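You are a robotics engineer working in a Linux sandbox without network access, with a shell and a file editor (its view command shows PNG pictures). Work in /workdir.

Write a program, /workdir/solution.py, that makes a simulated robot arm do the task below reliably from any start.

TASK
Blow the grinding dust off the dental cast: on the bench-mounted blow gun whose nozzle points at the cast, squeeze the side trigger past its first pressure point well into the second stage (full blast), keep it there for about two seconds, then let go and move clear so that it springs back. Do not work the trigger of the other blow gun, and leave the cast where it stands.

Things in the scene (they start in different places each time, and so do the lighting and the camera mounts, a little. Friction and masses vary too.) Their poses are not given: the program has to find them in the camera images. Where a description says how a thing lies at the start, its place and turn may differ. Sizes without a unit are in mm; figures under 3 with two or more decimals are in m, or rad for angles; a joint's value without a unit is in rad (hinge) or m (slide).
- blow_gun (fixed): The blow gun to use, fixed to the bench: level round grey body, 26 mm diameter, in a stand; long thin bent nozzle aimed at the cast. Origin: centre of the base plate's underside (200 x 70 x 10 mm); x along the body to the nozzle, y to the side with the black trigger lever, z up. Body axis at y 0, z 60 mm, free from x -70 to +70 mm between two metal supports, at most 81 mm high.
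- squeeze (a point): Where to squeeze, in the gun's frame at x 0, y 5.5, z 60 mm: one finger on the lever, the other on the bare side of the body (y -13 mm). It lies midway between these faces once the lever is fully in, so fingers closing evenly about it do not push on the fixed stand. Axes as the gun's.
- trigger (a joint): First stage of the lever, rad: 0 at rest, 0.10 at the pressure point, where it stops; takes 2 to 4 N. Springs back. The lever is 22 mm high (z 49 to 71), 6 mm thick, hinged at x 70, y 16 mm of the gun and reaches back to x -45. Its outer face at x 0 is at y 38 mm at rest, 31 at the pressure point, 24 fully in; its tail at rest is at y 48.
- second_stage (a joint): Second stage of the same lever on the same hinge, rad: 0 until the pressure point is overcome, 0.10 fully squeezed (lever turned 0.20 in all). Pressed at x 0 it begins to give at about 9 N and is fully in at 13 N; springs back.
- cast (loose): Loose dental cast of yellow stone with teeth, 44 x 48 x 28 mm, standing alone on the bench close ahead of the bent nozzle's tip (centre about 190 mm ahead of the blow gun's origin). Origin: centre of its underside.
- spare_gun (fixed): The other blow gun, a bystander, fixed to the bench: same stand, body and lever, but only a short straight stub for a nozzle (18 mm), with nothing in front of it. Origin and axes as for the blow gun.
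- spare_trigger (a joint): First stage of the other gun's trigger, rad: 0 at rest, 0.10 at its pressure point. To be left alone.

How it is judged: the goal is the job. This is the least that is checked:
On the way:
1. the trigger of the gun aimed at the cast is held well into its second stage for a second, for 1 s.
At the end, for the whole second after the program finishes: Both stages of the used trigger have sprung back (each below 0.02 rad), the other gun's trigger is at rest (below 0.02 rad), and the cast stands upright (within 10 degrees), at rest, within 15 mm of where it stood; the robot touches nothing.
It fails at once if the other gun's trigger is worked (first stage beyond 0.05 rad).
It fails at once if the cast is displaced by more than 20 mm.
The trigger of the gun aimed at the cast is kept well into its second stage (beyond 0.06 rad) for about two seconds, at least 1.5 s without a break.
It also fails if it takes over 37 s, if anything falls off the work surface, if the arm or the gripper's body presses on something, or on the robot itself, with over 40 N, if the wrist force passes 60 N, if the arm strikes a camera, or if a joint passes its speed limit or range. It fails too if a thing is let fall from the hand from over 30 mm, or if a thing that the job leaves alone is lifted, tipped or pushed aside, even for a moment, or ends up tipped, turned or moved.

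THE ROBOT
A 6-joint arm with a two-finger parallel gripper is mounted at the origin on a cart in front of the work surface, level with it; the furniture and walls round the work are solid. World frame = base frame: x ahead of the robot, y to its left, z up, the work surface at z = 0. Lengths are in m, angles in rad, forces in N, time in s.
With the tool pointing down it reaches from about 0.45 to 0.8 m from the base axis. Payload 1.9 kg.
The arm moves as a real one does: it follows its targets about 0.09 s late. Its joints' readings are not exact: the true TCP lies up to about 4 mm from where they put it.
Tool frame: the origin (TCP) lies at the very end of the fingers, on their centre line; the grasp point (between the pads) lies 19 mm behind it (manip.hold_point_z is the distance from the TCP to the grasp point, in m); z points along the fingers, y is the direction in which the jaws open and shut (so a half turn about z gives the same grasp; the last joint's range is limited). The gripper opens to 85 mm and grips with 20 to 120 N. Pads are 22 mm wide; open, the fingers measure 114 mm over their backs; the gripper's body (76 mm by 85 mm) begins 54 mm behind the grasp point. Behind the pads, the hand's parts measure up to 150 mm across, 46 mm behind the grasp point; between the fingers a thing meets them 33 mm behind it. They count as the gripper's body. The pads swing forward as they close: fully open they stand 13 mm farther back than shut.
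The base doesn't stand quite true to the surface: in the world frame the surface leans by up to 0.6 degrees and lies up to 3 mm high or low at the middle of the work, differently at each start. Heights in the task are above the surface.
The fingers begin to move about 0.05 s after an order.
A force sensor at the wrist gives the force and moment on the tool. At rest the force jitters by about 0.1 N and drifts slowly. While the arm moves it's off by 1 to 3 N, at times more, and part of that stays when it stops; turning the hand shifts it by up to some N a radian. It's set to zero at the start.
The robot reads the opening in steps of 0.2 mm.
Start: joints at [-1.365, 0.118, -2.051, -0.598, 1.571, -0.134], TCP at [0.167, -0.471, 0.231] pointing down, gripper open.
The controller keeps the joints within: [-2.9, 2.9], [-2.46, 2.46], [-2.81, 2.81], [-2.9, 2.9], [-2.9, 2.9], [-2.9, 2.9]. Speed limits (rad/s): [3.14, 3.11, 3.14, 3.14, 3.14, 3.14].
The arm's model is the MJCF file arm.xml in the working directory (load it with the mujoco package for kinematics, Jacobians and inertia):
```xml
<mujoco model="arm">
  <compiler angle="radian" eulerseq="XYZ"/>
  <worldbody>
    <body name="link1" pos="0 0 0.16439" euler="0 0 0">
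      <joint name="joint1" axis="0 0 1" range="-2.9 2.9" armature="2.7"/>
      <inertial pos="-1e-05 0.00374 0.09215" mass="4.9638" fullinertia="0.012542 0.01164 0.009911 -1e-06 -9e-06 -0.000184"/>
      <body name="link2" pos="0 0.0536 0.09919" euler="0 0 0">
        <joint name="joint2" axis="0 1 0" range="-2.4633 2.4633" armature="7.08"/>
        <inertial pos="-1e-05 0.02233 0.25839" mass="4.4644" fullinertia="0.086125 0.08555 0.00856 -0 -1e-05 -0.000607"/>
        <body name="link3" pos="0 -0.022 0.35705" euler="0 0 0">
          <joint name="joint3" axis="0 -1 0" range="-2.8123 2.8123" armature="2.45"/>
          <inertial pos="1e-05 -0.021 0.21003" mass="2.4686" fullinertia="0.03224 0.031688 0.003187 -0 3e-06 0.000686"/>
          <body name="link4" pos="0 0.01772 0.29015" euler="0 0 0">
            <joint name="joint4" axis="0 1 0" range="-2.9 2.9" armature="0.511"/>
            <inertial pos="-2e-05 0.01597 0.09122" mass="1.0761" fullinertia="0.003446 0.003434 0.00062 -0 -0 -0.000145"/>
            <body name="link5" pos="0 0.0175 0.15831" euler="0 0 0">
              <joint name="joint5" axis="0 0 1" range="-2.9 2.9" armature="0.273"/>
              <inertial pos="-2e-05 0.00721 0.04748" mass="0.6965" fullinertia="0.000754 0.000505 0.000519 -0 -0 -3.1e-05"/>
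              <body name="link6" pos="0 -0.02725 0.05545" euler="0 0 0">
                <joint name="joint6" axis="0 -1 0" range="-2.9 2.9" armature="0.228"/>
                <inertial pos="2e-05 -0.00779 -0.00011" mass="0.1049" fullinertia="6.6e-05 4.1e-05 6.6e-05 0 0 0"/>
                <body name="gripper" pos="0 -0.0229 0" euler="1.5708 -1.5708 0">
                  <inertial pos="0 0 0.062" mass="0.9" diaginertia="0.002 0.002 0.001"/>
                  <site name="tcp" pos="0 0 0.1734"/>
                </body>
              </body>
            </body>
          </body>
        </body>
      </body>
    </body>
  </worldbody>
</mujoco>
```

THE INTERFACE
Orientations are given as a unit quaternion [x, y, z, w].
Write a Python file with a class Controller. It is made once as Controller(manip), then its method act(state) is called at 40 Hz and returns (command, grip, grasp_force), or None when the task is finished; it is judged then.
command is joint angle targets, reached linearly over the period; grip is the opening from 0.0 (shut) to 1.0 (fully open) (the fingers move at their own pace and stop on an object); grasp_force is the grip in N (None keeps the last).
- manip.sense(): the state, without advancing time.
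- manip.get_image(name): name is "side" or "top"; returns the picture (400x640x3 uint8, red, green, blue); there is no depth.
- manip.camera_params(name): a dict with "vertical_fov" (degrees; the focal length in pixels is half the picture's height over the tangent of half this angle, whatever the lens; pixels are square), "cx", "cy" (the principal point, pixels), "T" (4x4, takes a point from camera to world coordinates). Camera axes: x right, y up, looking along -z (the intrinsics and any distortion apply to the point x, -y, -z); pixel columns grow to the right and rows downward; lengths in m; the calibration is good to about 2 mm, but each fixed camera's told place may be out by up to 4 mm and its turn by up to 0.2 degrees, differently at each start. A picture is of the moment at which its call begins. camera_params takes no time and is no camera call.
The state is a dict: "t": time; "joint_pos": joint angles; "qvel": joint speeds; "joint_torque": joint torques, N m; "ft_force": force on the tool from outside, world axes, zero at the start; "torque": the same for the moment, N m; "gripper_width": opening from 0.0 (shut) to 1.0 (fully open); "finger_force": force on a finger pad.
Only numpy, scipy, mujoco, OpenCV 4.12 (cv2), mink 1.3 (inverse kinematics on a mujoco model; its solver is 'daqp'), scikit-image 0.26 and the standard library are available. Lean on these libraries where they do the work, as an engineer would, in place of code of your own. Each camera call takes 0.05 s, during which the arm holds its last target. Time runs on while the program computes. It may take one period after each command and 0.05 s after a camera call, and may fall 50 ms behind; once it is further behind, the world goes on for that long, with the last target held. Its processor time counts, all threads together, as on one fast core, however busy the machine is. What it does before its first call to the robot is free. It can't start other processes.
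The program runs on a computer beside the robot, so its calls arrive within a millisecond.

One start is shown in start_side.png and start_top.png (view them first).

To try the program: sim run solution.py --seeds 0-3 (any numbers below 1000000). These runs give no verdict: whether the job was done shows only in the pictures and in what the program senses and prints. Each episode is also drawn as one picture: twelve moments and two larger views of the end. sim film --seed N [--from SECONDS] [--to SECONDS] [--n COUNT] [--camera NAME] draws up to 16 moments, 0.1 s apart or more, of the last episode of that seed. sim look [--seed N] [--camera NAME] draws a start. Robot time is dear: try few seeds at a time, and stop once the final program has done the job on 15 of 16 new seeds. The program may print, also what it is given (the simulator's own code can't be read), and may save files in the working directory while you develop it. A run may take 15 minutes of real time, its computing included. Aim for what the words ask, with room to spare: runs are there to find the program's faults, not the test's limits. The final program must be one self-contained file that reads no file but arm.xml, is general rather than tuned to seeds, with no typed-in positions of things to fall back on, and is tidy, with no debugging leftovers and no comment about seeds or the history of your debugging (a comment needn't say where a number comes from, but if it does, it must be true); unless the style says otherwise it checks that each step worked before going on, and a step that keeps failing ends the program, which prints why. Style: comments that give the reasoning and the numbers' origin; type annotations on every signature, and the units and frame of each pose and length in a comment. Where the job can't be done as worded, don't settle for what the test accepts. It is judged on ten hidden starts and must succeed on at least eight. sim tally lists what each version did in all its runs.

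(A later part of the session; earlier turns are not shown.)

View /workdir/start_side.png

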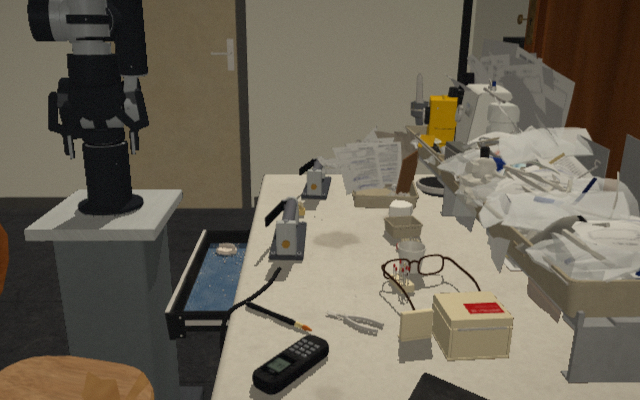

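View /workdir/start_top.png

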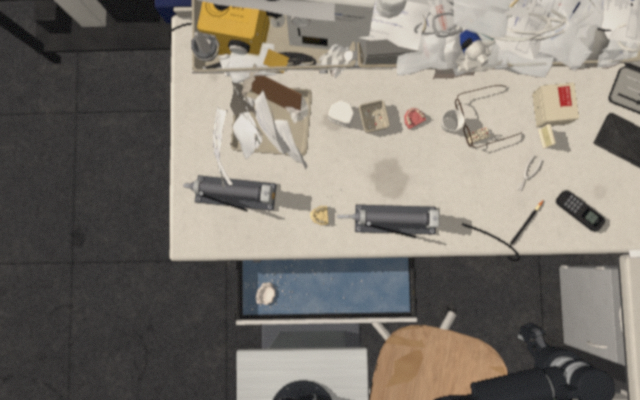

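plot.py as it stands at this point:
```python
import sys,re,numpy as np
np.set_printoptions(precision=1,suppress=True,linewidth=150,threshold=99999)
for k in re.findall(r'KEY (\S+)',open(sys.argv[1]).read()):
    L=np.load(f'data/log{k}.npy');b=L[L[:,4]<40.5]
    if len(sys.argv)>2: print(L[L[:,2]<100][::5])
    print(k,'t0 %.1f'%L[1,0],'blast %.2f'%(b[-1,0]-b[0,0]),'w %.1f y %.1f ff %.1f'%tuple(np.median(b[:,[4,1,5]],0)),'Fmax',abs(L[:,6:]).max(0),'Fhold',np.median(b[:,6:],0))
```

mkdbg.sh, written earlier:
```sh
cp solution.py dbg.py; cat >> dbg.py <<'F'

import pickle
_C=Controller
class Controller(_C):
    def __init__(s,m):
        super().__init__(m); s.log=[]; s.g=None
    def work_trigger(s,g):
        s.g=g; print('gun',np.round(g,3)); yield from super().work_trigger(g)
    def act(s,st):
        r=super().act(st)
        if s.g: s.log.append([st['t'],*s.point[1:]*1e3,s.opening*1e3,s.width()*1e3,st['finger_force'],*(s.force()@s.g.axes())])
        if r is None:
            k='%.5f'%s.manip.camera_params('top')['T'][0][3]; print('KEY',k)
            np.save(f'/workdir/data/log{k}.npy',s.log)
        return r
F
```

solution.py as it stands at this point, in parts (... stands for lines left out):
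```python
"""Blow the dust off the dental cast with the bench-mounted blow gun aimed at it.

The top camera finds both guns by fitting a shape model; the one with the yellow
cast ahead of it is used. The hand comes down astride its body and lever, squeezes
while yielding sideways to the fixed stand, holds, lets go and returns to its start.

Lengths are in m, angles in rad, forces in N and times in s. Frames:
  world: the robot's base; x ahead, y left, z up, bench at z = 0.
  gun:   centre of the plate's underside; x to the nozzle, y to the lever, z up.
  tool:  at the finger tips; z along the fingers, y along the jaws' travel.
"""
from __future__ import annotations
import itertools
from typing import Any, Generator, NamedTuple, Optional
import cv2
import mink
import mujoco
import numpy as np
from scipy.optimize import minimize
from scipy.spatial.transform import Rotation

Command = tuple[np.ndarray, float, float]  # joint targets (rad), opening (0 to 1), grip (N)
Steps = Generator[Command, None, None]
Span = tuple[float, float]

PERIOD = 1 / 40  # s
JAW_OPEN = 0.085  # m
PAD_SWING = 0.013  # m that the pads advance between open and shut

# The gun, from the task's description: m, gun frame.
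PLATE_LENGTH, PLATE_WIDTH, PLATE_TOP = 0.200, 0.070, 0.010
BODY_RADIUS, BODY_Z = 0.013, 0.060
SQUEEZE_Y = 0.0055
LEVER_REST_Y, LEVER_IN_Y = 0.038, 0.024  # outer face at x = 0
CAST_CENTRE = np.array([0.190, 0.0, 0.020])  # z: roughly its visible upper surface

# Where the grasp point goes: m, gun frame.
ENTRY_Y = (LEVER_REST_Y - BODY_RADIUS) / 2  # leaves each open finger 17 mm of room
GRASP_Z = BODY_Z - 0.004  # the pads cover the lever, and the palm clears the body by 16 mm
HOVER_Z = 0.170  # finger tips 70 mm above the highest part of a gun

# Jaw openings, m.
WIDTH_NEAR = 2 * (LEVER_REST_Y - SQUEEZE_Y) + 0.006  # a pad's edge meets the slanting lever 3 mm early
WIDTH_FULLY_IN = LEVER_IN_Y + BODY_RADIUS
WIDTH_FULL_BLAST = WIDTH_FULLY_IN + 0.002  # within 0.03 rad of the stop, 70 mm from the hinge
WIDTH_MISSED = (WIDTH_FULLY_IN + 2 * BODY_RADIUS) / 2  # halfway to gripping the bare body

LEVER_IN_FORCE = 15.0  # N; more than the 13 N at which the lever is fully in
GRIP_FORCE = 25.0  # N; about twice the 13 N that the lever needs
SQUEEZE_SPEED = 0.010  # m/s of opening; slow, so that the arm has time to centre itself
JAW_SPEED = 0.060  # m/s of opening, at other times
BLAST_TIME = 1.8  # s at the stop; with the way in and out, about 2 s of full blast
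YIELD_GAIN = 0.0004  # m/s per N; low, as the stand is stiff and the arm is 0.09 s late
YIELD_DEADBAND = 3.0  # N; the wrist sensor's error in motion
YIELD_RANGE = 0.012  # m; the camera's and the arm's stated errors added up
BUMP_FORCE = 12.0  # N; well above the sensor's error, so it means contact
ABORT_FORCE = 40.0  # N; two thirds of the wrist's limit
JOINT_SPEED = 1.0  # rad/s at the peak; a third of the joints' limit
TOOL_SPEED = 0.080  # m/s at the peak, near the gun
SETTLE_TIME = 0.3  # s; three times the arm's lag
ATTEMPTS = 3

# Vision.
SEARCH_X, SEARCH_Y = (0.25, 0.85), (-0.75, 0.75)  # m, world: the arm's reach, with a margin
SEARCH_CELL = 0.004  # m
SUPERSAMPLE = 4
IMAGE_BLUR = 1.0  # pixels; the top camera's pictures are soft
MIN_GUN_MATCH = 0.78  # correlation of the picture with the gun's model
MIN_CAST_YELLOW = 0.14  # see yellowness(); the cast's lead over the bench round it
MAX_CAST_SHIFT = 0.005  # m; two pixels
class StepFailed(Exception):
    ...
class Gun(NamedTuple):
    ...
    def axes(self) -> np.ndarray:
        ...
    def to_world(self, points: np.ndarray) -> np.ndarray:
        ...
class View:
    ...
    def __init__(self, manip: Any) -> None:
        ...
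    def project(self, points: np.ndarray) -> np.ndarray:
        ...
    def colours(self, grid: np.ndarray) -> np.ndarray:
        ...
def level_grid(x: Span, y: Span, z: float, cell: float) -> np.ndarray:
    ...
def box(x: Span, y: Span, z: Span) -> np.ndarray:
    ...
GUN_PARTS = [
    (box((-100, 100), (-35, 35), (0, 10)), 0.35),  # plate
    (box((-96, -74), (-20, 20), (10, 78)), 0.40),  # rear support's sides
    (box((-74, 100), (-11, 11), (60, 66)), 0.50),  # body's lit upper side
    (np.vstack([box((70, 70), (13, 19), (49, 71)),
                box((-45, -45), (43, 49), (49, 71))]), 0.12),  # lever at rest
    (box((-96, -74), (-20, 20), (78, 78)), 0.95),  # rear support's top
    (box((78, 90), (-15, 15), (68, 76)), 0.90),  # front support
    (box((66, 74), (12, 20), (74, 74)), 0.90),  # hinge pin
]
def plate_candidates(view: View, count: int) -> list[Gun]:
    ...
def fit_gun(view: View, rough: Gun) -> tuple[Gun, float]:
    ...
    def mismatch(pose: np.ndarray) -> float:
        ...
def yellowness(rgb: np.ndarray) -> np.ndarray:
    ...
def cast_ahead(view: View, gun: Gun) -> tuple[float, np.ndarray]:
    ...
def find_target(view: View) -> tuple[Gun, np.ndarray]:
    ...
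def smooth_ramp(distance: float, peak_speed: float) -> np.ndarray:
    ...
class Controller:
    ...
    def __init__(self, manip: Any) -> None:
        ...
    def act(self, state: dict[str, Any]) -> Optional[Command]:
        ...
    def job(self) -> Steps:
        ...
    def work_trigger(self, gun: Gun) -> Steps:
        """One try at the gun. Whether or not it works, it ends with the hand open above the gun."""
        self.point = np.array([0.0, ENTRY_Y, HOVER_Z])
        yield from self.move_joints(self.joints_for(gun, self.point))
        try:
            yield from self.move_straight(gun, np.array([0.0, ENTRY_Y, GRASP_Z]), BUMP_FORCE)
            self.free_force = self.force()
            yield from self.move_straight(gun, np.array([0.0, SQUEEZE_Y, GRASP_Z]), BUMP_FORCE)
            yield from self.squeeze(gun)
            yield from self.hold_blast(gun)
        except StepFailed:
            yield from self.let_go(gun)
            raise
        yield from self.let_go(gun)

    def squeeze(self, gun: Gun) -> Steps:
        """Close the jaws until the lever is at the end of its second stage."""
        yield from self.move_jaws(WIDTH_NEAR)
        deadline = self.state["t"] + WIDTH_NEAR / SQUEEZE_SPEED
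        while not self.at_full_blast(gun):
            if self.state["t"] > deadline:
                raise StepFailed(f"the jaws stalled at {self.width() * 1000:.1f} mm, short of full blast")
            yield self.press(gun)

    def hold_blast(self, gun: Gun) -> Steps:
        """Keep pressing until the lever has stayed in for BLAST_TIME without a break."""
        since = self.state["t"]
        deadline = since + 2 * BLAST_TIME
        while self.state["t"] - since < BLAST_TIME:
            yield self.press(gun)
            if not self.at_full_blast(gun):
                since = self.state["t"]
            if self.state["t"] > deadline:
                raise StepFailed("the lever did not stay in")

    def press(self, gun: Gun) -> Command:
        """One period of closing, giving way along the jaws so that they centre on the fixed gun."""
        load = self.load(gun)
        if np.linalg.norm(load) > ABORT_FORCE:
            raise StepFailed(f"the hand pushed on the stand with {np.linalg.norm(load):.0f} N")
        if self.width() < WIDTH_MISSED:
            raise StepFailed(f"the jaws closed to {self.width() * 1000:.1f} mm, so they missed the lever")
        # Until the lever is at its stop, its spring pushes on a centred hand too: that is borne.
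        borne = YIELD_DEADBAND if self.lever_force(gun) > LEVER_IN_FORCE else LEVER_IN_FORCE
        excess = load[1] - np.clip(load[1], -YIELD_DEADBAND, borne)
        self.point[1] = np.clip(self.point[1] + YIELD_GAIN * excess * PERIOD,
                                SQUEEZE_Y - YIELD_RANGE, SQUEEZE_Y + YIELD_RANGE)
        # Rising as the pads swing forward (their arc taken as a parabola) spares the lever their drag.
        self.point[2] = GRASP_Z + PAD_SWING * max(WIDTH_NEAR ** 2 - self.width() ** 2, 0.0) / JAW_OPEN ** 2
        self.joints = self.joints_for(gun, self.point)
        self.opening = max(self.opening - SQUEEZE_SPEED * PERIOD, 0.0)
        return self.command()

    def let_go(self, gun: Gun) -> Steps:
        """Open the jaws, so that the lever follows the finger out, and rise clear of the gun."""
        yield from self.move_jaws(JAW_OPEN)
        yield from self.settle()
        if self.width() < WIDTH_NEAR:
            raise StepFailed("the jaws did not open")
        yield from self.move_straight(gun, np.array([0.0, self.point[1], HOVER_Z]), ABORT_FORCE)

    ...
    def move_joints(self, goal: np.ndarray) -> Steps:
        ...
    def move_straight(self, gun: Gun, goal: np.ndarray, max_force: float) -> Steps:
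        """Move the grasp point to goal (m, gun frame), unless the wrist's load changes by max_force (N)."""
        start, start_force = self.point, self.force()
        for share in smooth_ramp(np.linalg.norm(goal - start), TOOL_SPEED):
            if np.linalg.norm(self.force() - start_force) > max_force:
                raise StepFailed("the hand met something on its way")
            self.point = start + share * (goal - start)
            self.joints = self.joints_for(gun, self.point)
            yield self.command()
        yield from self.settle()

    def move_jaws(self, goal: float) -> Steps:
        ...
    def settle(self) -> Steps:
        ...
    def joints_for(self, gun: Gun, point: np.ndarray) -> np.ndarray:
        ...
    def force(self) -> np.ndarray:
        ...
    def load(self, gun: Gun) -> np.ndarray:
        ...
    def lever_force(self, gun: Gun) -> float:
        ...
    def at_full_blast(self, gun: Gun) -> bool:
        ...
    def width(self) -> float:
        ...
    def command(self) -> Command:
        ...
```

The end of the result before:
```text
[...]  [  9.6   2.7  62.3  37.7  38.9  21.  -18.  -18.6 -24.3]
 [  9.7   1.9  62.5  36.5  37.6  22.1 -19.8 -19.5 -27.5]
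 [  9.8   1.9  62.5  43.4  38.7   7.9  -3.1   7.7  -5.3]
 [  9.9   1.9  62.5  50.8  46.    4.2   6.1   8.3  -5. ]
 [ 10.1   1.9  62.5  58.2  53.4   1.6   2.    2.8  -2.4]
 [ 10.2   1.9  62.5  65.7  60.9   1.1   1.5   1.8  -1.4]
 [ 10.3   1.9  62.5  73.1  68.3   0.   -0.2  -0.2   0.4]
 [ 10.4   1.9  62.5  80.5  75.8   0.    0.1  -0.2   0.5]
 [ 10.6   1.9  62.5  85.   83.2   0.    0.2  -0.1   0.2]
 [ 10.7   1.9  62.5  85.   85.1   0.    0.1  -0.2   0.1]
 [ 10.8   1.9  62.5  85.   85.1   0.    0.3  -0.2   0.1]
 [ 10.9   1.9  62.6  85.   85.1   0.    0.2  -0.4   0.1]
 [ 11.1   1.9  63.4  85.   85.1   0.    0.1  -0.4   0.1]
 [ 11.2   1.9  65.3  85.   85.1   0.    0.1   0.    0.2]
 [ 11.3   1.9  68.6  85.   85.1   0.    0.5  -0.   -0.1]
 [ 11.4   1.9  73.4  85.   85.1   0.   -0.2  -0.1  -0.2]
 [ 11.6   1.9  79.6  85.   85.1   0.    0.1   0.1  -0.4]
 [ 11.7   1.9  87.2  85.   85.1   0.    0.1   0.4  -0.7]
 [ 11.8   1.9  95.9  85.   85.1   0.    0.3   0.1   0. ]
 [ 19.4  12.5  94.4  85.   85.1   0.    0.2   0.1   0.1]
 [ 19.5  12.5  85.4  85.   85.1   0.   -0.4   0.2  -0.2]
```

```bash
cd /workdir; python - <<'E'
s=open('solution.py').read()
def rep(a,b):
    global s
    assert s.count(a)==1,a
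    s=s.replace(a,b)
def between(a,b,new):
    global s
    s=s[:s.index(a)]+new+s[s.index(b):]
rep('''astride its body and lever, squeezes
while yielding sideways to the fixed stand, holds, lets go and returns to its start.''','''astride its body and lever, centres
itself by touching the lever, squeezes, holds, lets go and returns to its start.''')
rep("JAW_OPEN = 0.085  # m\n","ARM_LAG = 0.09  # s\nJAW_OPEN = 0.085  # m\n")
between("# Jaw openings","WIDTH_FULLY_IN =",'''# Jaw openings, m, with the hand centred on the squeeze point. At rest the lever slants
# by 0.27, so the edge of a 22 mm pad meets it 3 mm before the pad's middle would.
WIDTH_TOUCH = 2 * (LEVER_REST_Y + 0.003 - SQUEEZE_Y)
''')
s=s.replace("WIDTH_NEAR","WIDTH_TOUCH")
rep("\nLEVER_IN_FORCE =","WIDTH_SPRUNG_BACK = WIDTH_TOUCH - 0.008  # halfway to the pressure point's opening\n\nTOUCH_FORCE = 0.5  # N of finger force; half of what the first stage's 2 N on one pad reads\nLEVER_IN_FORCE =")
rep("SQUEEZE_SPEED = 0.010","PROBE_SPEED = 0.012  # m/s; the arm's lag then carries it only 1 mm into the lever's travel\nSQUEEZE_SPEED = 0.014")
rep("YIELD_RANGE = 0.012  # m; the camera's and the arm's stated errors added up","MAX_OFFSET = 0.015  # m; the camera's and the arm's stated errors added up")
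s=s.replace("YIELD_RANGE","MAX_OFFSET")
rep("JOINT_SPEED = 1.0  # rad/s at the peak; a third of the joints' limit","JOINT_SPEED = 1.5  # rad/s at the peak; half of the joints' limit")
rep("TOOL_SPEED = 0.080","TOOL_SPEED = 0.100")
rep("HOVER_Z = 0.170  # finger tips 70 mm","HOVER_Z = 0.150  # finger tips 50 mm")
rep("SETTLE_TIME = 0.3  # s; three times the arm's lag","SETTLE_TIME = 3 * ARM_LAG  # s")
rep("ATTEMPTS = 3","ATTEMPTS = 2  # a third would not fit into the time allowed")
rep("            yield from self.move_straight(gun, np.array([0.0, SQUEEZE_Y, GRASP_Z]), BUMP_FORCE)\n","            yield from self.centre_by_touch(gun)\n")
rep('''            yield from self.let_go(gun)
            raise
        yield from self.let_go(gun)
''','''            yield from self.move_clear(gun)
            raise
        yield from self.move_clear(gun)

    def centre_by_touch(self, gun: Gun) -> Steps:
        """Slide the open hand until a finger meets the lever, then go to the squeeze point from there.

        The camera and the arm together can be out by several mm, enough to jam a finger on the body.
        """
        while self.state["finger_force"] < TOUCH_FORCE:
            if self.point[1] < SQUEEZE_Y - (JAW_OPEN - WIDTH_TOUCH) / 2 - MAX_OFFSET:
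                raise StepFailed("the finger did not find the lever")
            if np.linalg.norm(self.load(gun)) > BUMP_FORCE:
                raise StepFailed("the hand met something other than the lever")
            self.point[1] -= PROBE_SPEED * PERIOD
            self.joints = self.joints_for(gun, self.point)
            yield self.command()
        centre = self.point[1] + PROBE_SPEED * ARM_LAG + (JAW_OPEN - WIDTH_TOUCH) / 2  # m, gun y
        yield from self.move_straight(gun, np.array([0.0, centre, GRASP_Z]), BUMP_FORCE)
''')
rep("            yield from self.hold_blast(gun)\n","            yield from self.hold_blast(gun)\n            yield from self.let_go()\n")
between("        # Rising as","        self.joints = self.joints_for(gun, self.point)\n        self.opening",'''        # Rising as the pads swing forward (their arc taken as a parabola) spares the lever their drag.
        swing_width = np.clip(self.width(), WIDTH_FULL_BLAST, WIDTH_TOUCH)
        self.point[2] = GRASP_Z + PAD_SWING * (WIDTH_TOUCH ** 2 - swing_width ** 2) / JAW_OPEN ** 2
''')
between("    def let_go(","        yield from self.move_jaws(JAW_OPEN)",'''    def let_go(self) -> Steps:
        """Open the jaws and check that the lever follows the finger out, well past the pressure point."""
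        followed_to = 0.0  # m of opening
        for command in self.move_jaws(JAW_OPEN):
            yield command
            if self.state["finger_force"] > TOUCH_FORCE:
                followed_to = self.width()
        if followed_to < WIDTH_SPRUNG_BACK:
            raise StepFailed("the lever did not spring back")

    def move_clear(self, gun: Gun) -> Steps:
        """Make sure that the jaws are open, then rise clear of the gun."""
''')
open('solution.py','w').write(s)
E
sed -i "s/'Fmax'/'followed %.1f'%L[L[:,5]>.5][-1,4],'ff_free %.2f'%L[L[:,2]>70][:,5].max(),'ytouch %.1f'%L[L[:,4]<70][0,1],'Fmax'/" plot.py
sh mkdbg.sh; sim run dbg.py --seeds 1,4,6,8 | tee r.log; python plot.py r.log
```

```text
seed 1: ran (16.95 s, 0.57 s of it while the program computed)
  peaks (forces smoothed over 0.04 s; joint_speed as a share of its limit): {'wrist_N': 14.12, 'joint_speed': 0.46}
  printed:
    gun [ 0.461 -0.413  1.629]
    Done: the trigger was held at full blast and let go; the cast stands where it stood.
    KEY 0.39222
seed 4: ran (18.44 s, 0.52 s of it while the program computed)
  peaks (forces smoothed over 0.04 s; joint_speed as a share of its limit): {'wrist_N': 16.6, 'joint_speed': 0.48}
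  printed:
    gun [0.441 0.079 1.55 ]
    Done: the trigger was held at full blast and let go; the cast stands where it stood.
    KEY 0.39070
seed 6: ran (17.86 s, 0.53 s of it while the program computed)
  peaks (forces smoothed over 0.04 s; joint_speed as a share of its limit): {'wrist_N': 24.33, 'joint_speed': 0.47}
  printed:
    gun [ 0.541 -0.005  1.342]
    Done: the trigger was held at full blast and let go; the cast stands where it stood.
    KEY 0.37507
seed 8: ran (18.56 s, 0.53 s of it while the program computed)
  peaks (forces smoothed over 0.04 s; joint_speed as a share of its limit): {'wrist_N': 16.78, 'joint_speed': 0.47}
  printed:
    gun [0.466 0.031 1.588]
    Done: the trigger was held at full blast and let go; the cast stands where it stood.
    KEY 0.36019
seed 1 drawn, picture: /workdir/pics/film_20_1.png
seed 4 drawn, picture: /workdir/pics/film_20_4.png
seed 6 drawn, picture: /workdir/pics/film_20_6.png
seed 8 drawn, picture: /workdir/pics/film_20_8.png
4 run
0.39222 t0 0.7 blast 2.28 w 35.0 y -1.4 ff 25.2 followed 67.0 ff_free 0.00 ytouch -1.6 Fmax [ 9.4 12.9  3.6] Fhold [-9.2  2.9 -0.9]
0.39070 t0 0.6 blast 2.30 w 35.2 y -2.2 ff 24.9 followed 70.0 ff_free 0.00 ytouch -2.2 Fmax [10.2 10.8  5.8] Fhold [-7.7 -3.2 -0.4]
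0.37507 t0 0.6 blast 2.33 w 35.2 y 2.1 ff 25.2 followed 73.0 ff_free 0.00 ytouch 3.8 Fmax [13.3 19.3 15. ] Fhold [-12.5  -2.4  -4.5]
0.36019 t0 0.6 blast 2.35 w 35.2 y 0.3 ff 25.1 followed 71.5 ff_free 0.00 ytouch 1.4 Fmax [ 7.3 15.2  8.9] Fhold [-6.4 -4.2 -2.6]
```

View /workdir/pics/film_20_1.png

```bash
cd /workdir; python -c "
import numpy as np
np.set_printoptions(precision=1,suppress=True,linewidth=150,threshold=99999)
L=np.load('data/log0.37507.npy');print(L[L[:,2]<63][30:330:3])"
```

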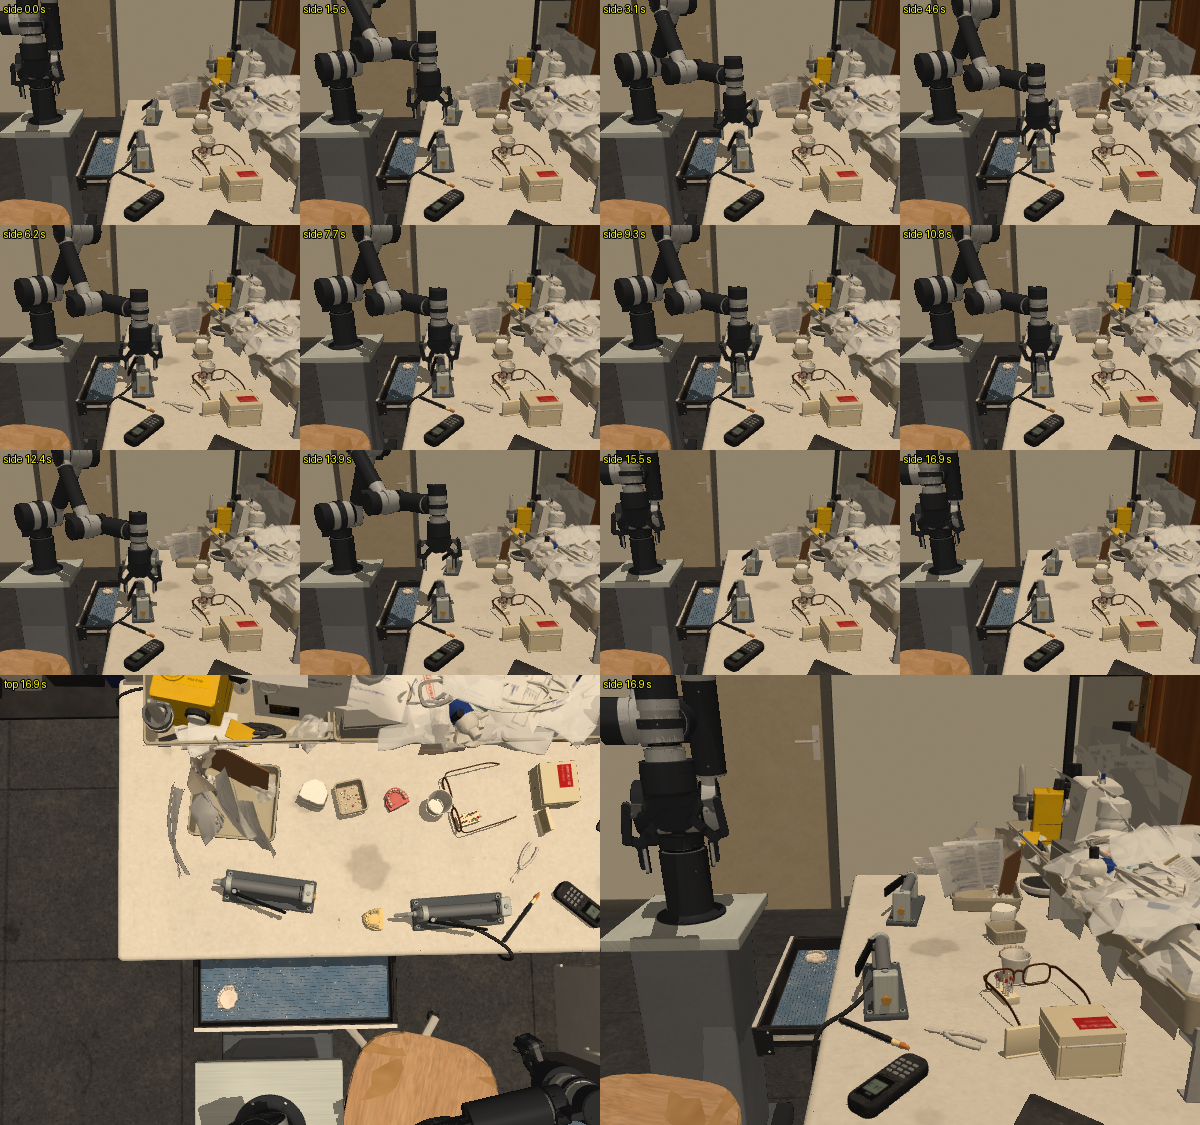

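```text
[[  4.7  11.3  56.   85.   85.1   0.   -1.4   0.8  -0.1]
 [  4.7  10.4  56.   85.   85.1   0.   -1.3   0.9  -0. ]
 [  4.8   9.5  56.   85.   85.1   0.   -1.1   0.9  -0.2]
 [  4.9   8.6  56.   85.   85.1   0.   -0.7   0.9  -0.1]
 [  5.    7.7  56.   85.   85.1   0.   -1.1   0.8  -0. ]
 [  5.    6.8  56.   85.   85.1   0.   -1.    0.9   0.3]
 [  5.1   5.9  56.   85.   85.1   0.   -1.3   0.6  -0.2]
 [  5.2   5.   56.   85.   85.1   0.   -1.5   1.   -0.4]
 [  5.3   4.1  56.   85.   85.1   0.   -1.2   0.9  -0.1]
 [  5.3   3.2  56.   85.   85.1   0.   -1.    1.2   0. ]
 [  5.4   2.3  56.   85.   85.1   0.   -0.8   1.    0.2]
 [  5.5   1.4  56.   85.   85.1   0.   -1.3   0.6   0.4]
 [  5.6   0.5  56.   85.   85.1   0.   -1.7   0.7   0.3]
 [  5.6  -0.4  56.   85.   85.1   0.   -0.8   0.4   0.3]
 [  5.7  -1.3  56.   85.   85.1   0.   -0.9   0.7   0.1]
 [  5.8  -2.2  56.   85.   85.1   0.   -1.2   1.5   0.1]
 [  5.9  -3.1  56.   85.   85.1   0.   -1.2   0.8  -0.2]
 [  5.9  -4.   56.   85.   85.1   0.   -1.1   0.7   0.2]
 [  6.   -4.2  56.   85.   85.1   1.   -1.6   3.2   0.1]
 [  6.1  -2.8  56.   85.   85.1   1.   -2.    3.    1.1]
 [  6.2  -0.3  56.   85.   85.1   1.   -1.5   2.8   0.9]
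 [  6.2   2.3  56.   85.   85.1   0.   -1.    0.6   0.6]
 [  6.3   3.7  56.   85.   85.1   0.   -0.9   0.9  -0.1]
 [  6.4   3.8  56.   85.   85.1   0.   -1.    1.5   0.1]
 [  6.5   3.8  56.   85.   85.1   0.   -1.6   1.   -0.2]
 [  6.5   3.8  56.   85.   85.1   0.   -1.4   1.3  -0.2]
 [  6.6   3.8  56.   85.   85.1   0.   -1.2   0.8  -0.2]
 [  6.7   3.8  56.   83.7  85.1   0.   -1.1   0.8  -0.3]
 [  6.8   3.8  56.   79.4  83.9   0.   -1.    0.7  -0.4]
 [  6.8   3.8  56.   75.2  79.8   0.   -0.9   0.6  -0.3]
 [  6.9   3.8  56.   71.   75.6   0.   -1.1   0.8  -0.3]
 [  7.    3.8  56.   70.   71.3   1.   -2.1   3.    0.8]
 [  7.1   3.8  56.3  68.9  70.    1.   -1.6   3.2   1.8]
 [  7.1   3.8  56.5  67.8  69.1   1.1  -2.4   3.4   1.8]
 [  7.2   3.8  56.8  66.8  67.9   1.2  -3.1   3.5   1.2]
 [  7.3   3.8  57.   65.7  66.8   1.3  -3.2   3.5   0.9]
 [  7.4   3.8  57.3  64.7  65.9   1.3  -3.4   3.9   0.8]
 [  7.4   3.8  57.5  63.6  64.8   1.4  -3.1   3.8   0.2]
 [  7.5   3.8  57.7  62.6  63.8   1.4  -3.5   4.    0.3]
 [  7.6   3.8  58.   61.5  62.7   1.5  -3.7   3.9   0.7]
 [  7.7   3.8  58.2  60.5  61.6   1.5  -3.5   4.    1.2]
 [  7.7   3.8  58.4  59.4  60.7   1.6  -3.5   4.1   1.3]
 [  7.8   3.8  58.7  58.4  59.6   1.6  -4.1   4.4   1.2]
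 [  7.9   3.8  58.9  57.3  58.4   1.7  -3.4   4.6   1.4]
 [  8.    3.8  59.1  56.3  57.5   1.8  -4.3   4.7   1.4]
 [  8.    3.8  59.3  55.2  56.4   1.8  -3.9   4.9   1.2]
 [  8.1   3.8  59.6  54.2  55.3   1.9  -4.7   5.1   1.6]
 [  8.2   3.8  59.8  53.1  54.3   1.9  -4.4   5.2   1.3]
 [  8.3   3.8  60.   52.1  53.2   3.4  -5.8   8.    1.4]
 [  8.3   3.8  60.1  51.   52.3   3.9  -6.3   9.4   2.4]
 [  8.4   3.8  60.4  50.   51.2   4.1  -7.7   9.9   2.5]
 [  8.5   3.8  60.5  48.9  50.3   4.2  -7.9  10.    2.9]
 [  8.6   3.8  60.7  47.9  49.1   4.3  -8.4  10.2   2.9]
 [  8.6   3.8  60.9  46.8  48.    4.4  -9.2  10.6   3. ]
 [  8.7   3.8  61.1  45.8  47.1   4.5  -9.6  10.8   3.4]
 [  8.8   3.8  61.3  44.7  46.    4.7  -9.9  11.1   3.2]
 [  8.9   3.8  61.5  43.7  44.9   4.8 -10.3  11.3   3.3]
 [  8.9   3.8  61.6  42.6  43.9   4.9 -10.9  11.4   3.2]
 [  9.    3.8  61.8  41.6  42.8   5.  -11.   11.4   3.4]
 [  9.1   3.8  61.9  40.5  41.7   5.1 -11.1  11.6   3.3]
 [  9.2   3.8  62.1  39.5  40.8   5.3 -11.8  12.    3.2]
 [  9.2   3.8  62.2  38.4  39.6   5.4 -12.6  12.1   3.2]
 [  9.3   3.8  62.3  37.4  38.7   5.5 -12.6  12.1   3.3]
 [  9.4   3.8  62.3  36.3  37.6   8.1 -13.3   7.1   0.7]
 [  9.5   3.7  62.3  35.3  36.7  16.8 -11.2  -9.3  -4.6]
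 [  9.5   3.2  62.3  34.2  35.7  22.7 -10.9 -19.3 -12.2]
 [  9.6   2.8  62.3  33.2  35.4  26.3 -10.7 -16.6 -14.6]
 [  9.7   2.4  62.3  32.1  35.4  26.1 -11.2 -13.3 -13.2]
 [  9.8   2.2  62.3  31.1  35.4  25.7 -12.5  -8.   -9.1]
 [  9.8   2.1  62.3  30.   35.2  25.4 -12.1  -4.8  -6.7]
 [  9.9   2.1  62.3  29.   35.2  25.3 -12.4  -3.3  -5.4]
 [ 10.    2.1  62.3  27.9  35.2  25.2 -12.5  -2.8  -5. ]
 [ 10.1   2.1  62.3  26.9  35.2  25.2 -12.6  -2.5  -4.7]
 [ 10.1   2.1  62.3  25.8  35.2  25.2 -12.5  -2.4  -4.6]
 [ 10.2   2.1  62.3  24.8  35.2  25.2 -12.6  -2.5  -4.5]
 [ 10.3   2.1  62.3  23.7  35.2  25.2 -12.6  -2.4  -4.5]
 [ 10.4   2.1  62.3  22.7  35.2  25.2 -12.5  -2.3  -4.5]
 [ 10.4   2.1  62.3  21.6  35.2  25.2 -12.6  -2.4  -4.5]
 [ 10.5   2.1  62.3  20.6  35.2  25.2 -12.5  -2.3  -4.5]
 [ 10.6   2.1  62.3  19.5  35.2  25.2 -12.5  -2.4  -4.5]
 [ 10.7   2.1  62.3  18.5  35.2  25.2 -12.5  -2.4  -4.5]
 [ 10.7   2.1  62.3  17.4  35.2  25.2 -12.6  -2.4  -4.6]
 [ 10.8   2.1  62.3  16.4  35.2  25.2 -12.5  -2.3  -4.5]
 [ 10.9   2.1  62.3  15.3  35.2  25.2 -12.5  -2.4  -4.6]
 [ 11.    2.1  62.3  14.3  35.2  25.2 -12.5  -2.4  -4.5]
 [ 11.    2.1  62.3  13.2  35.2  25.2 -12.5  -2.3  -4.5]
 [ 11.1   2.1  62.3  12.2  35.2  25.2 -12.5  -2.4  -4.5]
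 [ 11.2   2.1  62.3  11.1  35.2  25.2 -12.6  -2.4  -4.6]
 [ 11.3   2.1  62.3  10.1  35.2  25.2 -12.5  -2.4  -4.5]
 [ 11.3   2.1  62.3   9.   35.2  25.2 -12.5  -2.4  -4.6]
 [ 11.4   2.1  62.3  38.1  35.2  25.2 -12.5  -2.4  -4.5]
 [ 11.5   2.1  62.3  42.5  37.8   5.6  -9.6  12.    2.8]
 [ 11.6   2.1  62.3  46.9  42.3   4.9  -3.1  10.8   0.9]
 [ 11.6   2.1  62.3  51.3  46.5   4.4  -2.2   9.7  -1.9]
 [ 11.7   2.1  62.3  55.7  51.    3.8  -0.4   8.2  -3.7]
 [ 11.8   2.1  62.3  60.1  55.3   1.6   0.7   3.7  -3. ]
 [ 11.9   2.1  62.3  64.5  59.7   1.4   0.2   3.2  -2.3]
 [ 11.9   2.1  62.3  68.9  64.2   1.2  -0.4   2.9  -2.1]
 [ 12.    2.1  62.3  73.3  68.5   1.1  -0.1   3.1  -1.7]
 [ 12.1   2.1  62.3  77.7  73.    0.9  -0.3   2.7  -1.3]]
```

```bash
cd /workdir; python - <<'E'
s=open('solution.py').read()
a='''                raise StepFailed("the lever did not stay in")
'''
s=s.replace(a,a+'''        print(f"Lever held at its stop for {self.state['t'] - since:.1f} s: "
              f"jaws at {self.width() * 1000:.1f} mm, {self.lever_force(gun):.0f} N on the lever.")
''')
s=s.replace("MAX_OFFSET = 0.015  # m; the camera's","MAX_OFFSET = 0.015  # m; about the camera's")
open('solution.py','w').write(s)
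E
sed -n 24,80p solution.py; sim run solution.py --seeds 100-107 | grep -v drawn
```

```text
Command = tuple[np.ndarray, float, float]  # joint targets (rad), opening (0 to 1), grip (N)
Steps = Generator[Command, None, None]
Span = tuple[float, float]

PERIOD = 1 / 40  # s
ARM_LAG = 0.09  # s
JAW_OPEN = 0.085  # m
PAD_SWING = 0.013  # m that the pads advance between open and shut

# The gun, from the task's description: m, gun frame.
PLATE_LENGTH, PLATE_WIDTH, PLATE_TOP = 0.200, 0.070, 0.010
BODY_RADIUS, BODY_Z = 0.013, 0.060
SQUEEZE_Y = 0.0055
LEVER_REST_Y, LEVER_IN_Y = 0.038, 0.024  # outer face at x = 0
CAST_CENTRE = np.array([0.190, 0.0, 0.020])  # z: roughly its visible upper surface

# Where the grasp point goes: m, gun frame.
ENTRY_Y = (LEVER_REST_Y - BODY_RADIUS) / 2  # leaves each open finger 17 mm of room
GRASP_Z = BODY_Z - 0.004  # the pads cover the lever, and the palm clears the body by 16 mm
HOVER_Z = 0.150  # finger tips 50 mm above the highest part of a gun

# Jaw openings, m, with the hand centred on the squeeze point. At rest the lever slants
# by 0.27, so the edge of a 22 mm pad meets it 3 mm before the pad's middle would.
WIDTH_TOUCH = 2 * (LEVER_REST_Y + 0.003 - SQUEEZE_Y)
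WIDTH_FULLY_IN = LEVER_IN_Y + BODY_RADIUS
WIDTH_FULL_BLAST = WIDTH_FULLY_IN + 0.002  # within 0.03 rad of the stop, 70 mm from the hinge
WIDTH_MISSED = (WIDTH_FULLY_IN + 2 * BODY_RADIUS) / 2  # halfway to gripping the bare body
WIDTH_SPRUNG_BACK = WIDTH_TOUCH - 0.008  # halfway to the pressure point's opening

TOUCH_FORCE = 0.5  # N of finger force; half of what the first stage's 2 N on one pad reads
LEVER_IN_FORCE = 15.0  # N; more than the 13 N at which the lever is fully in
GRIP_FORCE = 25.0  # N; about twice the 13 N that the lever needs
PROBE_SPEED = 0.012  # m/s; the arm's lag then carries it only 1 mm into the lever's travel
SQUEEZE_SPEED = 0.014  # m/s of opening; slow, so that the arm has time to centre itself
JAW_SPEED = 0.060  # m/s of opening, at other times
BLAST_TIME = 1.8  # s at the stop; with the way in and out, about 2 s of full blast
YIELD_GAIN = 0.0004  # m/s per N; low, as the stand is stiff and the arm is 0.09 s late
YIELD_DEADBAND = 3.0  # N; the wrist sensor's error in motion
MAX_OFFSET = 0.015  # m; about the camera's and the arm's stated errors added up
BUMP_FORCE = 12.0  # N; well above the sensor's error, so it means contact
ABORT_FORCE = 40.0  # N; two thirds of the wrist's limit
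JOINT_SPEED = 1.5  # rad/s at the peak; half of the joints' limit
TOOL_SPEED = 0.100  # m/s at the peak, near the gun
SETTLE_TIME = 3 * ARM_LAG  # s
ATTEMPTS = 2  # a third would not fit into the time allowed

# Vision.
SEARCH_X, SEARCH_Y = (0.25, 0.85), (-0.75, 0.75)  # m, world: the arm's reach, with a margin
SEARCH_CELL = 0.004  # m
SUPERSAMPLE = 4
IMAGE_BLUR = 1.0  # pixels; the top camera's pictures are soft
MIN_GUN_MATCH = 0.78  # correlation of the picture with the gun's model
MIN_CAST_YELLOW = 0.14  # see yellowness(); the cast's lead over the bench round it
MAX_CAST_SHIFT = 0.005  # m; two pixels


class StepFailed(Exception):
seed 100: ran (18.01 s, 0.48 s of it while the program computed)
  peaks (forces smoothed over 0.04 s; joint_speed as a share of its limit): {'wrist_N': 30.0, 'joint_speed': 0.47}
  printed:
    Lever held at its stop for 1.8 s: jaws at 35.2 mm, 23 N on the lever.
    Done: the trigger was held at full blast and let go; the cast stands where it stood.
seed 101: ran (16.89 s, 0.52 s of it while the program computed)
  peaks (forces smoothed over 0.04 s; joint_speed as a share of its limit): {'wrist_N': 26.81, 'joint_speed': 0.47}
  printed:
    Lever held at its stop for 1.8 s: jaws at 35.2 mm, 24 N on the lever.
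    Done: the trigger was held at full blast and let go; the cast stands where it stood.
seed 102: ran (18.17 s, 0.62 s of it while the program computed)
  peaks (forces smoothed over 0.04 s; joint_speed as a share of its limit): {'wrist_N': 18.57, 'joint_speed': 0.48}
  printed:
    Lever held at its stop for 1.8 s: jaws at 35.2 mm, 24 N on the lever.
    Done: the trigger was held at full blast and let go; the cast stands where it stood.
seed 103: ran (17.3 s, 0.53 s of it while the program computed)
  peaks (forces smoothed over 0.04 s; joint_speed as a share of its limit): {'wrist_N': 19.48, 'joint_speed': 0.47}
  printed:
    Lever held at its stop for 1.8 s: jaws at 35.0 mm, 27 N on the lever.
    Done: the trigger was held at full blast and let go; the cast stands where it stood.
seed 104: ran (18.39 s, 0.54 s of it while the program computed)
  peaks (forces smoothed over 0.04 s; joint_speed as a share of its limit): {'wrist_N': 25.49, 'joint_speed': 0.47}
  printed:
    Lever held at its stop for 1.8 s: jaws at 35.2 mm, 24 N on the lever.
    Done: the trigger was held at full blast and let go; the cast stands where it stood.
seed 105: ran (17.84 s, 0.49 s of it while the program computed)
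  peaks (forces smoothed over 0.04 s; joint_speed as a share of its limit): {'wrist_N': 22.76, 'joint_speed': 0.47}
  printed:
    Lever held at its stop for 1.8 s: jaws at 35.0 mm, 27 N on the lever.
    Done: the trigger was held at full blast and let go; the cast stands where it stood.
seed 106: ran (17.36 s, 0.58 s of it while the program computed)
  peaks (forces smoothed over 0.04 s; joint_speed as a share of its limit): {'wrist_N': 29.91, 'joint_speed': 0.47}
  printed:
    Lever held at its stop for 1.8 s: jaws at 35.0 mm, 28 N on the lever.
    Done: the trigger was held at full blast and let go; the cast stands where it stood.
seed 107: ran (18.17 s, 0.49 s of it while the program computed)
  peaks (forces smoothed over 0.04 s; joint_speed as a share of its limit): {'wrist_N': 28.19, 'joint_speed': 0.47}
  printed:
    Lever held at its stop for 1.8 s: jaws at 35.2 mm, 24 N on the lever.
    Done: the trigger was held at full blast and let go; the cast stands where it stood.
8 run
```

```bash
cd /workdir; sim run solution.py --seeds 108-115 | grep -v -e drawn -e printed; sim tally; python -c "
import cv2,glob,numpy as np
o=[]
for s in range(100,116):
    a=cv2.imread(glob.glob(f'pics/film_*_{s}.png')[0])
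    t=np.hstack([a[225:450,900:1200],a[770:995,90:600]]);cv2.putText(t,str(s),(305,20),0,.6,(0,0,255),2);o.append(t)
cv2.imwrite('m.png',np.vstack([np.hstack(o[i:i+2]) for i in range(0,16,2)]))"
```

View /workdir/m.png

```text
seed 108: ran (18.44 s, 0.57 s of it while the program computed)
  peaks (forces smoothed over 0.04 s; joint_speed as a share of its limit): {'wrist_N': 27.97, 'joint_speed': 0.47}
    Lever held at its stop for 1.8 s: jaws at 35.2 mm, 24 N on the lever.
    Done: the trigger was held at full blast and let go; the cast stands where it stood.
seed 109: ran (28.84 s, 1.04 s of it while the program computed)
  peaks (forces smoothed over 0.04 s; joint_speed as a share of its limit): {'wrist_N': 44.59, 'joint_speed': 0.47}
    Attempt 1: the hand pushed on the stand with 42 N.
    Attempt 2: the hand pushed on the stand with 41 N.
    Stopped: all 2 attempts failed.
seed 110: ran (17.73 s, 0.58 s of it while the program computed)
  peaks (forces smoothed over 0.04 s; joint_speed as a share of its limit): {'wrist_N': 23.47, 'joint_speed': 0.47}
    Lever held at its stop for 1.8 s: jaws at 35.2 mm, 23 N on the lever.
    Done: the trigger was held at full blast and let go; the cast stands where it stood.
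seed 111: ran (18.31 s, 0.53 s of it while the program computed)
  peaks (forces smoothed over 0.04 s; joint_speed as a share of its limit): {'wrist_N': 27.25, 'joint_speed': 0.47}
    Lever held at its stop for 1.8 s: jaws at 35.2 mm, 24 N on the lever.
    Done: the trigger was held at full blast and let go; the cast stands where it stood.
seed 112: ran (18.24 s, 0.52 s of it while the program computed)
  peaks (forces smoothed over 0.04 s; joint_speed as a share of its limit): {'wrist_N': 19.54, 'joint_speed': 0.47}
    Lever held at its stop for 1.8 s: jaws at 35.0 mm, 26 N on the lever.
    Done: the trigger was held at full blast and let go; the cast stands where it stood.
seed 113: ran (17.47 s, 0.47 s of it while the program computed)
  peaks (forces smoothed over 0.04 s; joint_speed as a share of its limit): {'wrist_N': 17.11, 'joint_speed': 0.47}
    Lever held at its stop for 1.8 s: jaws at 35.2 mm, 24 N on the lever.
    Done: the trigger was held at full blast and let go; the cast stands where it stood.
seed 114: ran (17.6 s, 0.5 s of it while the program computed)
  peaks (forces smoothed over 0.04 s; joint_speed as a share of its limit): {'wrist_N': 35.73, 'joint_speed': 0.47}
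    Lever held at its stop for 1.8 s: jaws at 35.0 mm, 28 N on the lever.
    Done: the trigger was held at full blast and let go; the cast stands where it stood.
seed 115: ran (16.79 s, 0.54 s of it while the program computed)
  peaks (forces smoothed over 0.04 s; joint_speed as a share of its limit): {'wrist_N': 32.4, 'joint_speed': 0.47}
    Lever held at its stop for 1.8 s: jaws at 35.0 mm, 24 N on the lever.
    Done: the trigger was held at full blast and let go; the cast stands where it stood.
8 run
version 1, grab.py: 12 runs, on seeds 0-11; peak wrist force 0 N, highest fall 0 mm, largest shift of a thing to be left alone 0 mm
version 2, dbg.py: 1 runs, on seeds 0; peak wrist force 37 N, highest fall 0 mm, largest shift of a thing to be left alone 0 mm
version 3, dbg.py: 3 runs, on seeds 0-2; peak wrist force 41 N, highest fall 0 mm, largest shift of a thing to be left alone 0 mm
version 4, dbg.py: 4 runs, on seeds 1,4,6,8; peak wrist force 24 N, highest fall 0 mm, largest shift of a thing to be left alone 0 mm
version 5, solution.py as it stands: 16 runs, on seeds 100-115; peak wrist force 45 N, highest fall 0 mm, largest shift of a thing to be left alone 0 mm
```

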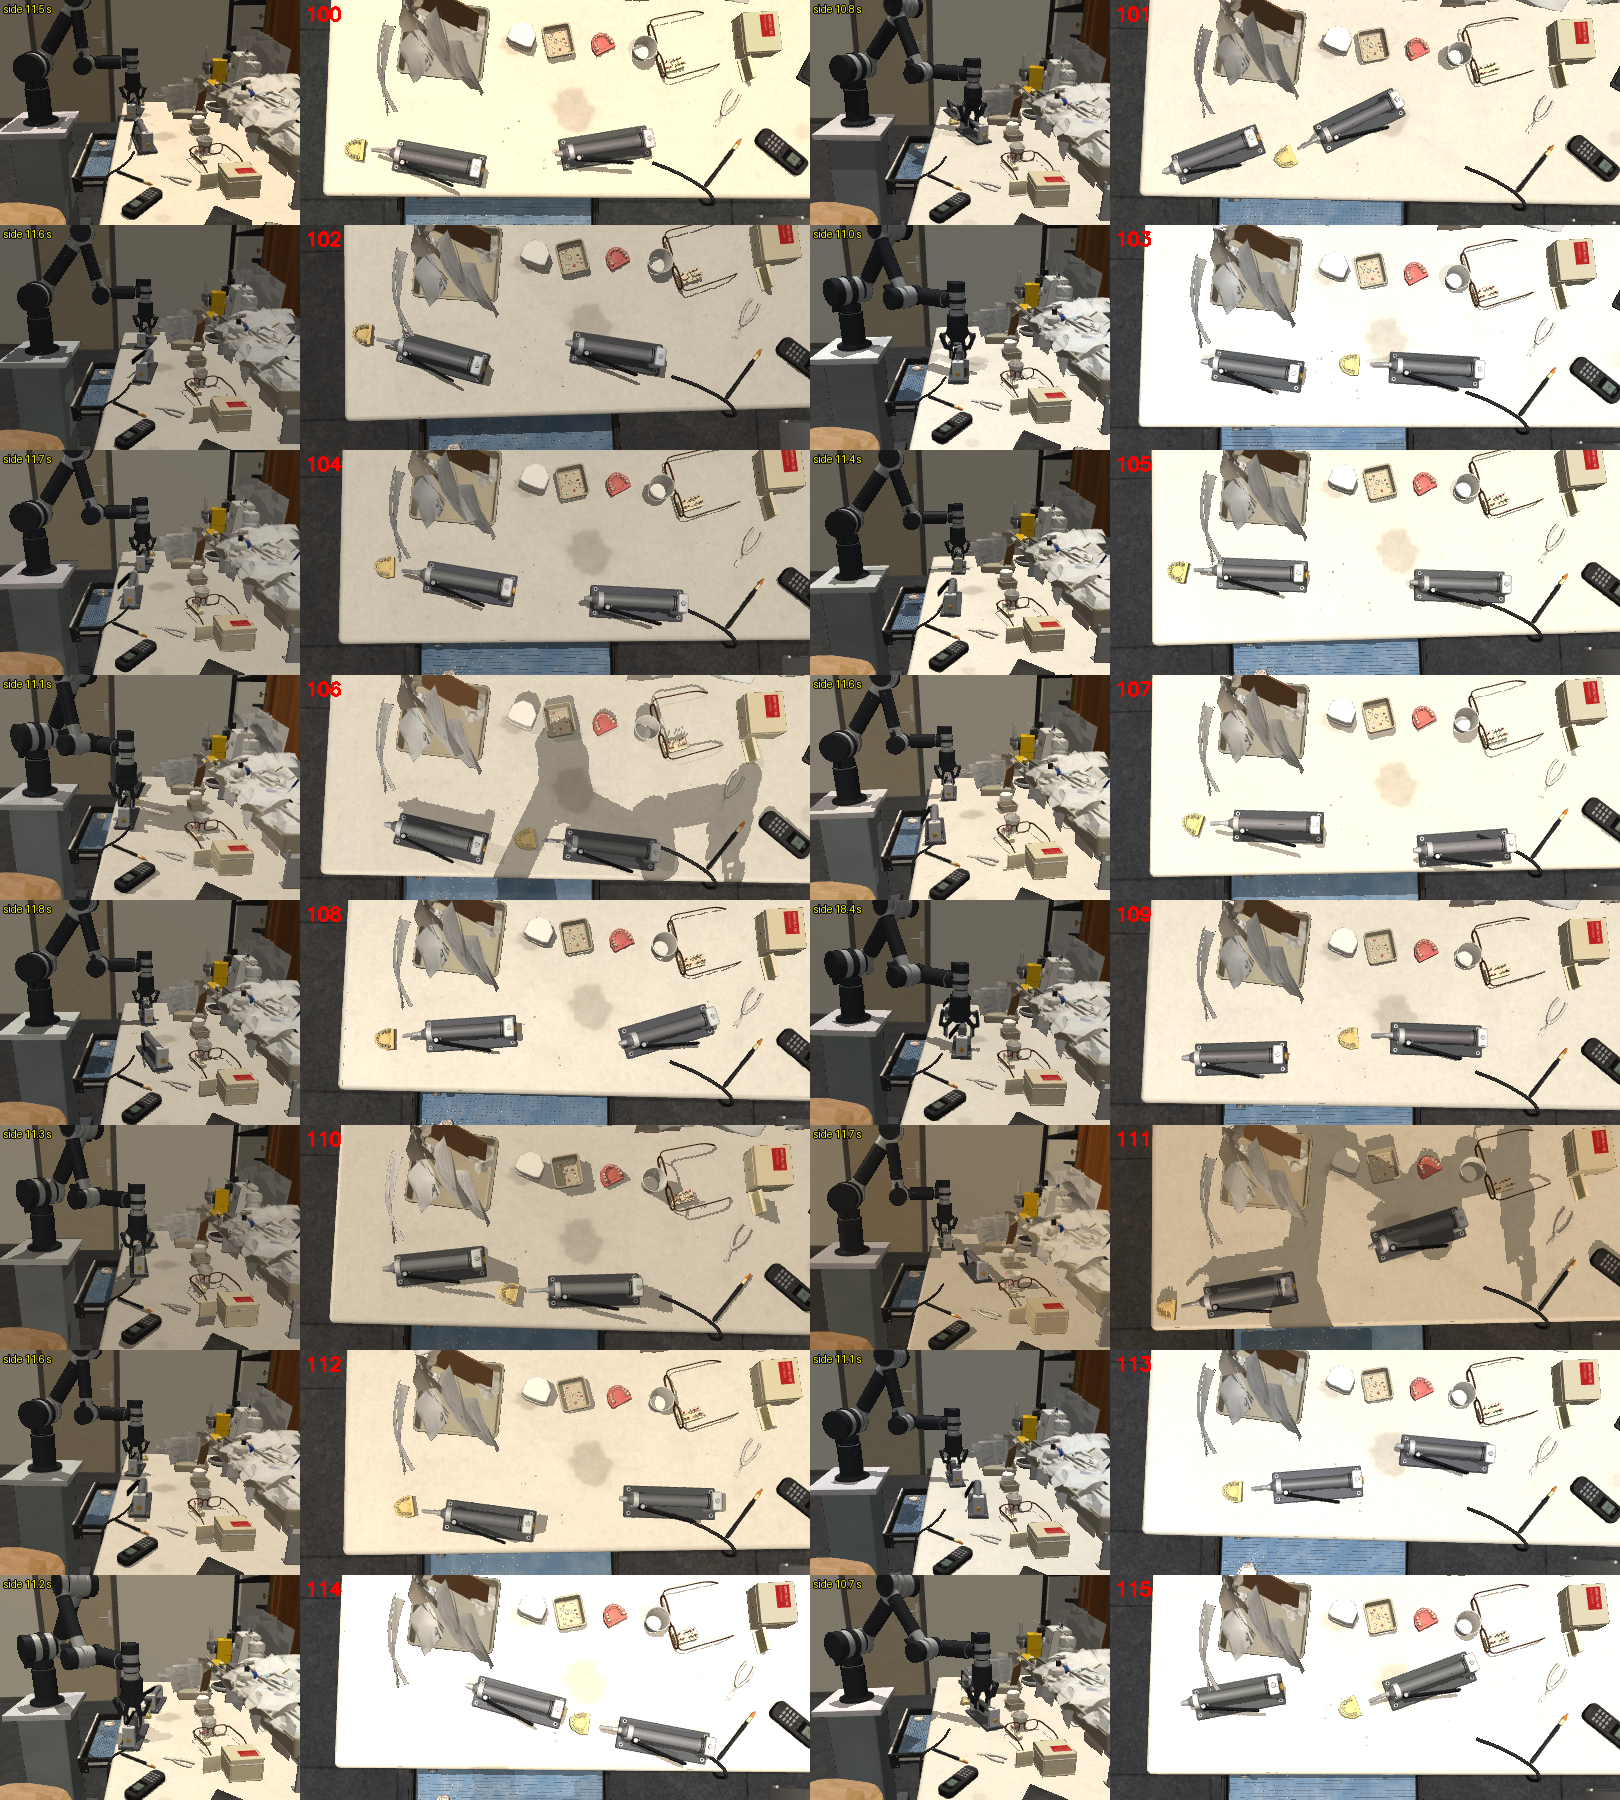

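```bash
cd /workdir; p=$(sim film --seed 109 --from 7.6 --to 9.8 --n 12 --camera side | grep -o '/workdir/\S*png'); cp $p /tmp/f.png; rm -rf dbg.py grab.py grab.log off.py plot.py rect.py z.py mkdbg.sh r.log m.png data __pycache__; ls; sim tally | tail -1
```

View /tmp/f.png

```text
arm.xml
pics
solution.py
start_side.png
start_top.png
version 5, solution.py as it stands: 16 runs, on seeds 100-115; peak wrist force 45 N, highest fall 0 mm, largest shift of a thing to be left alone 0 mm
```

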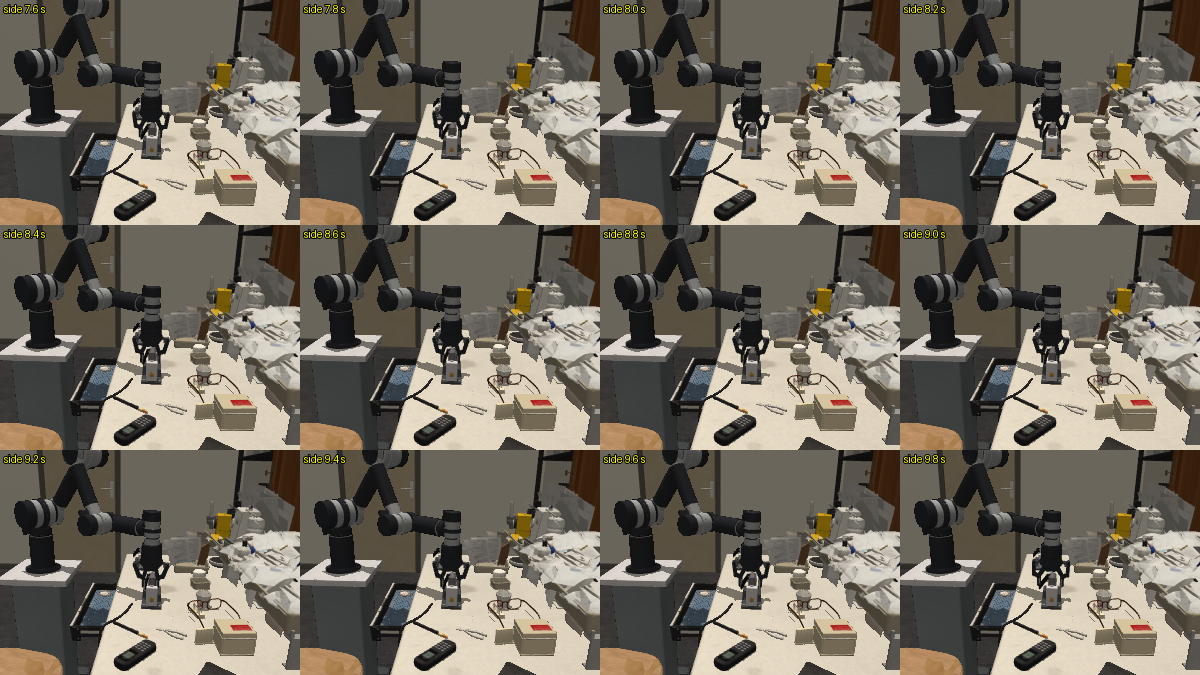

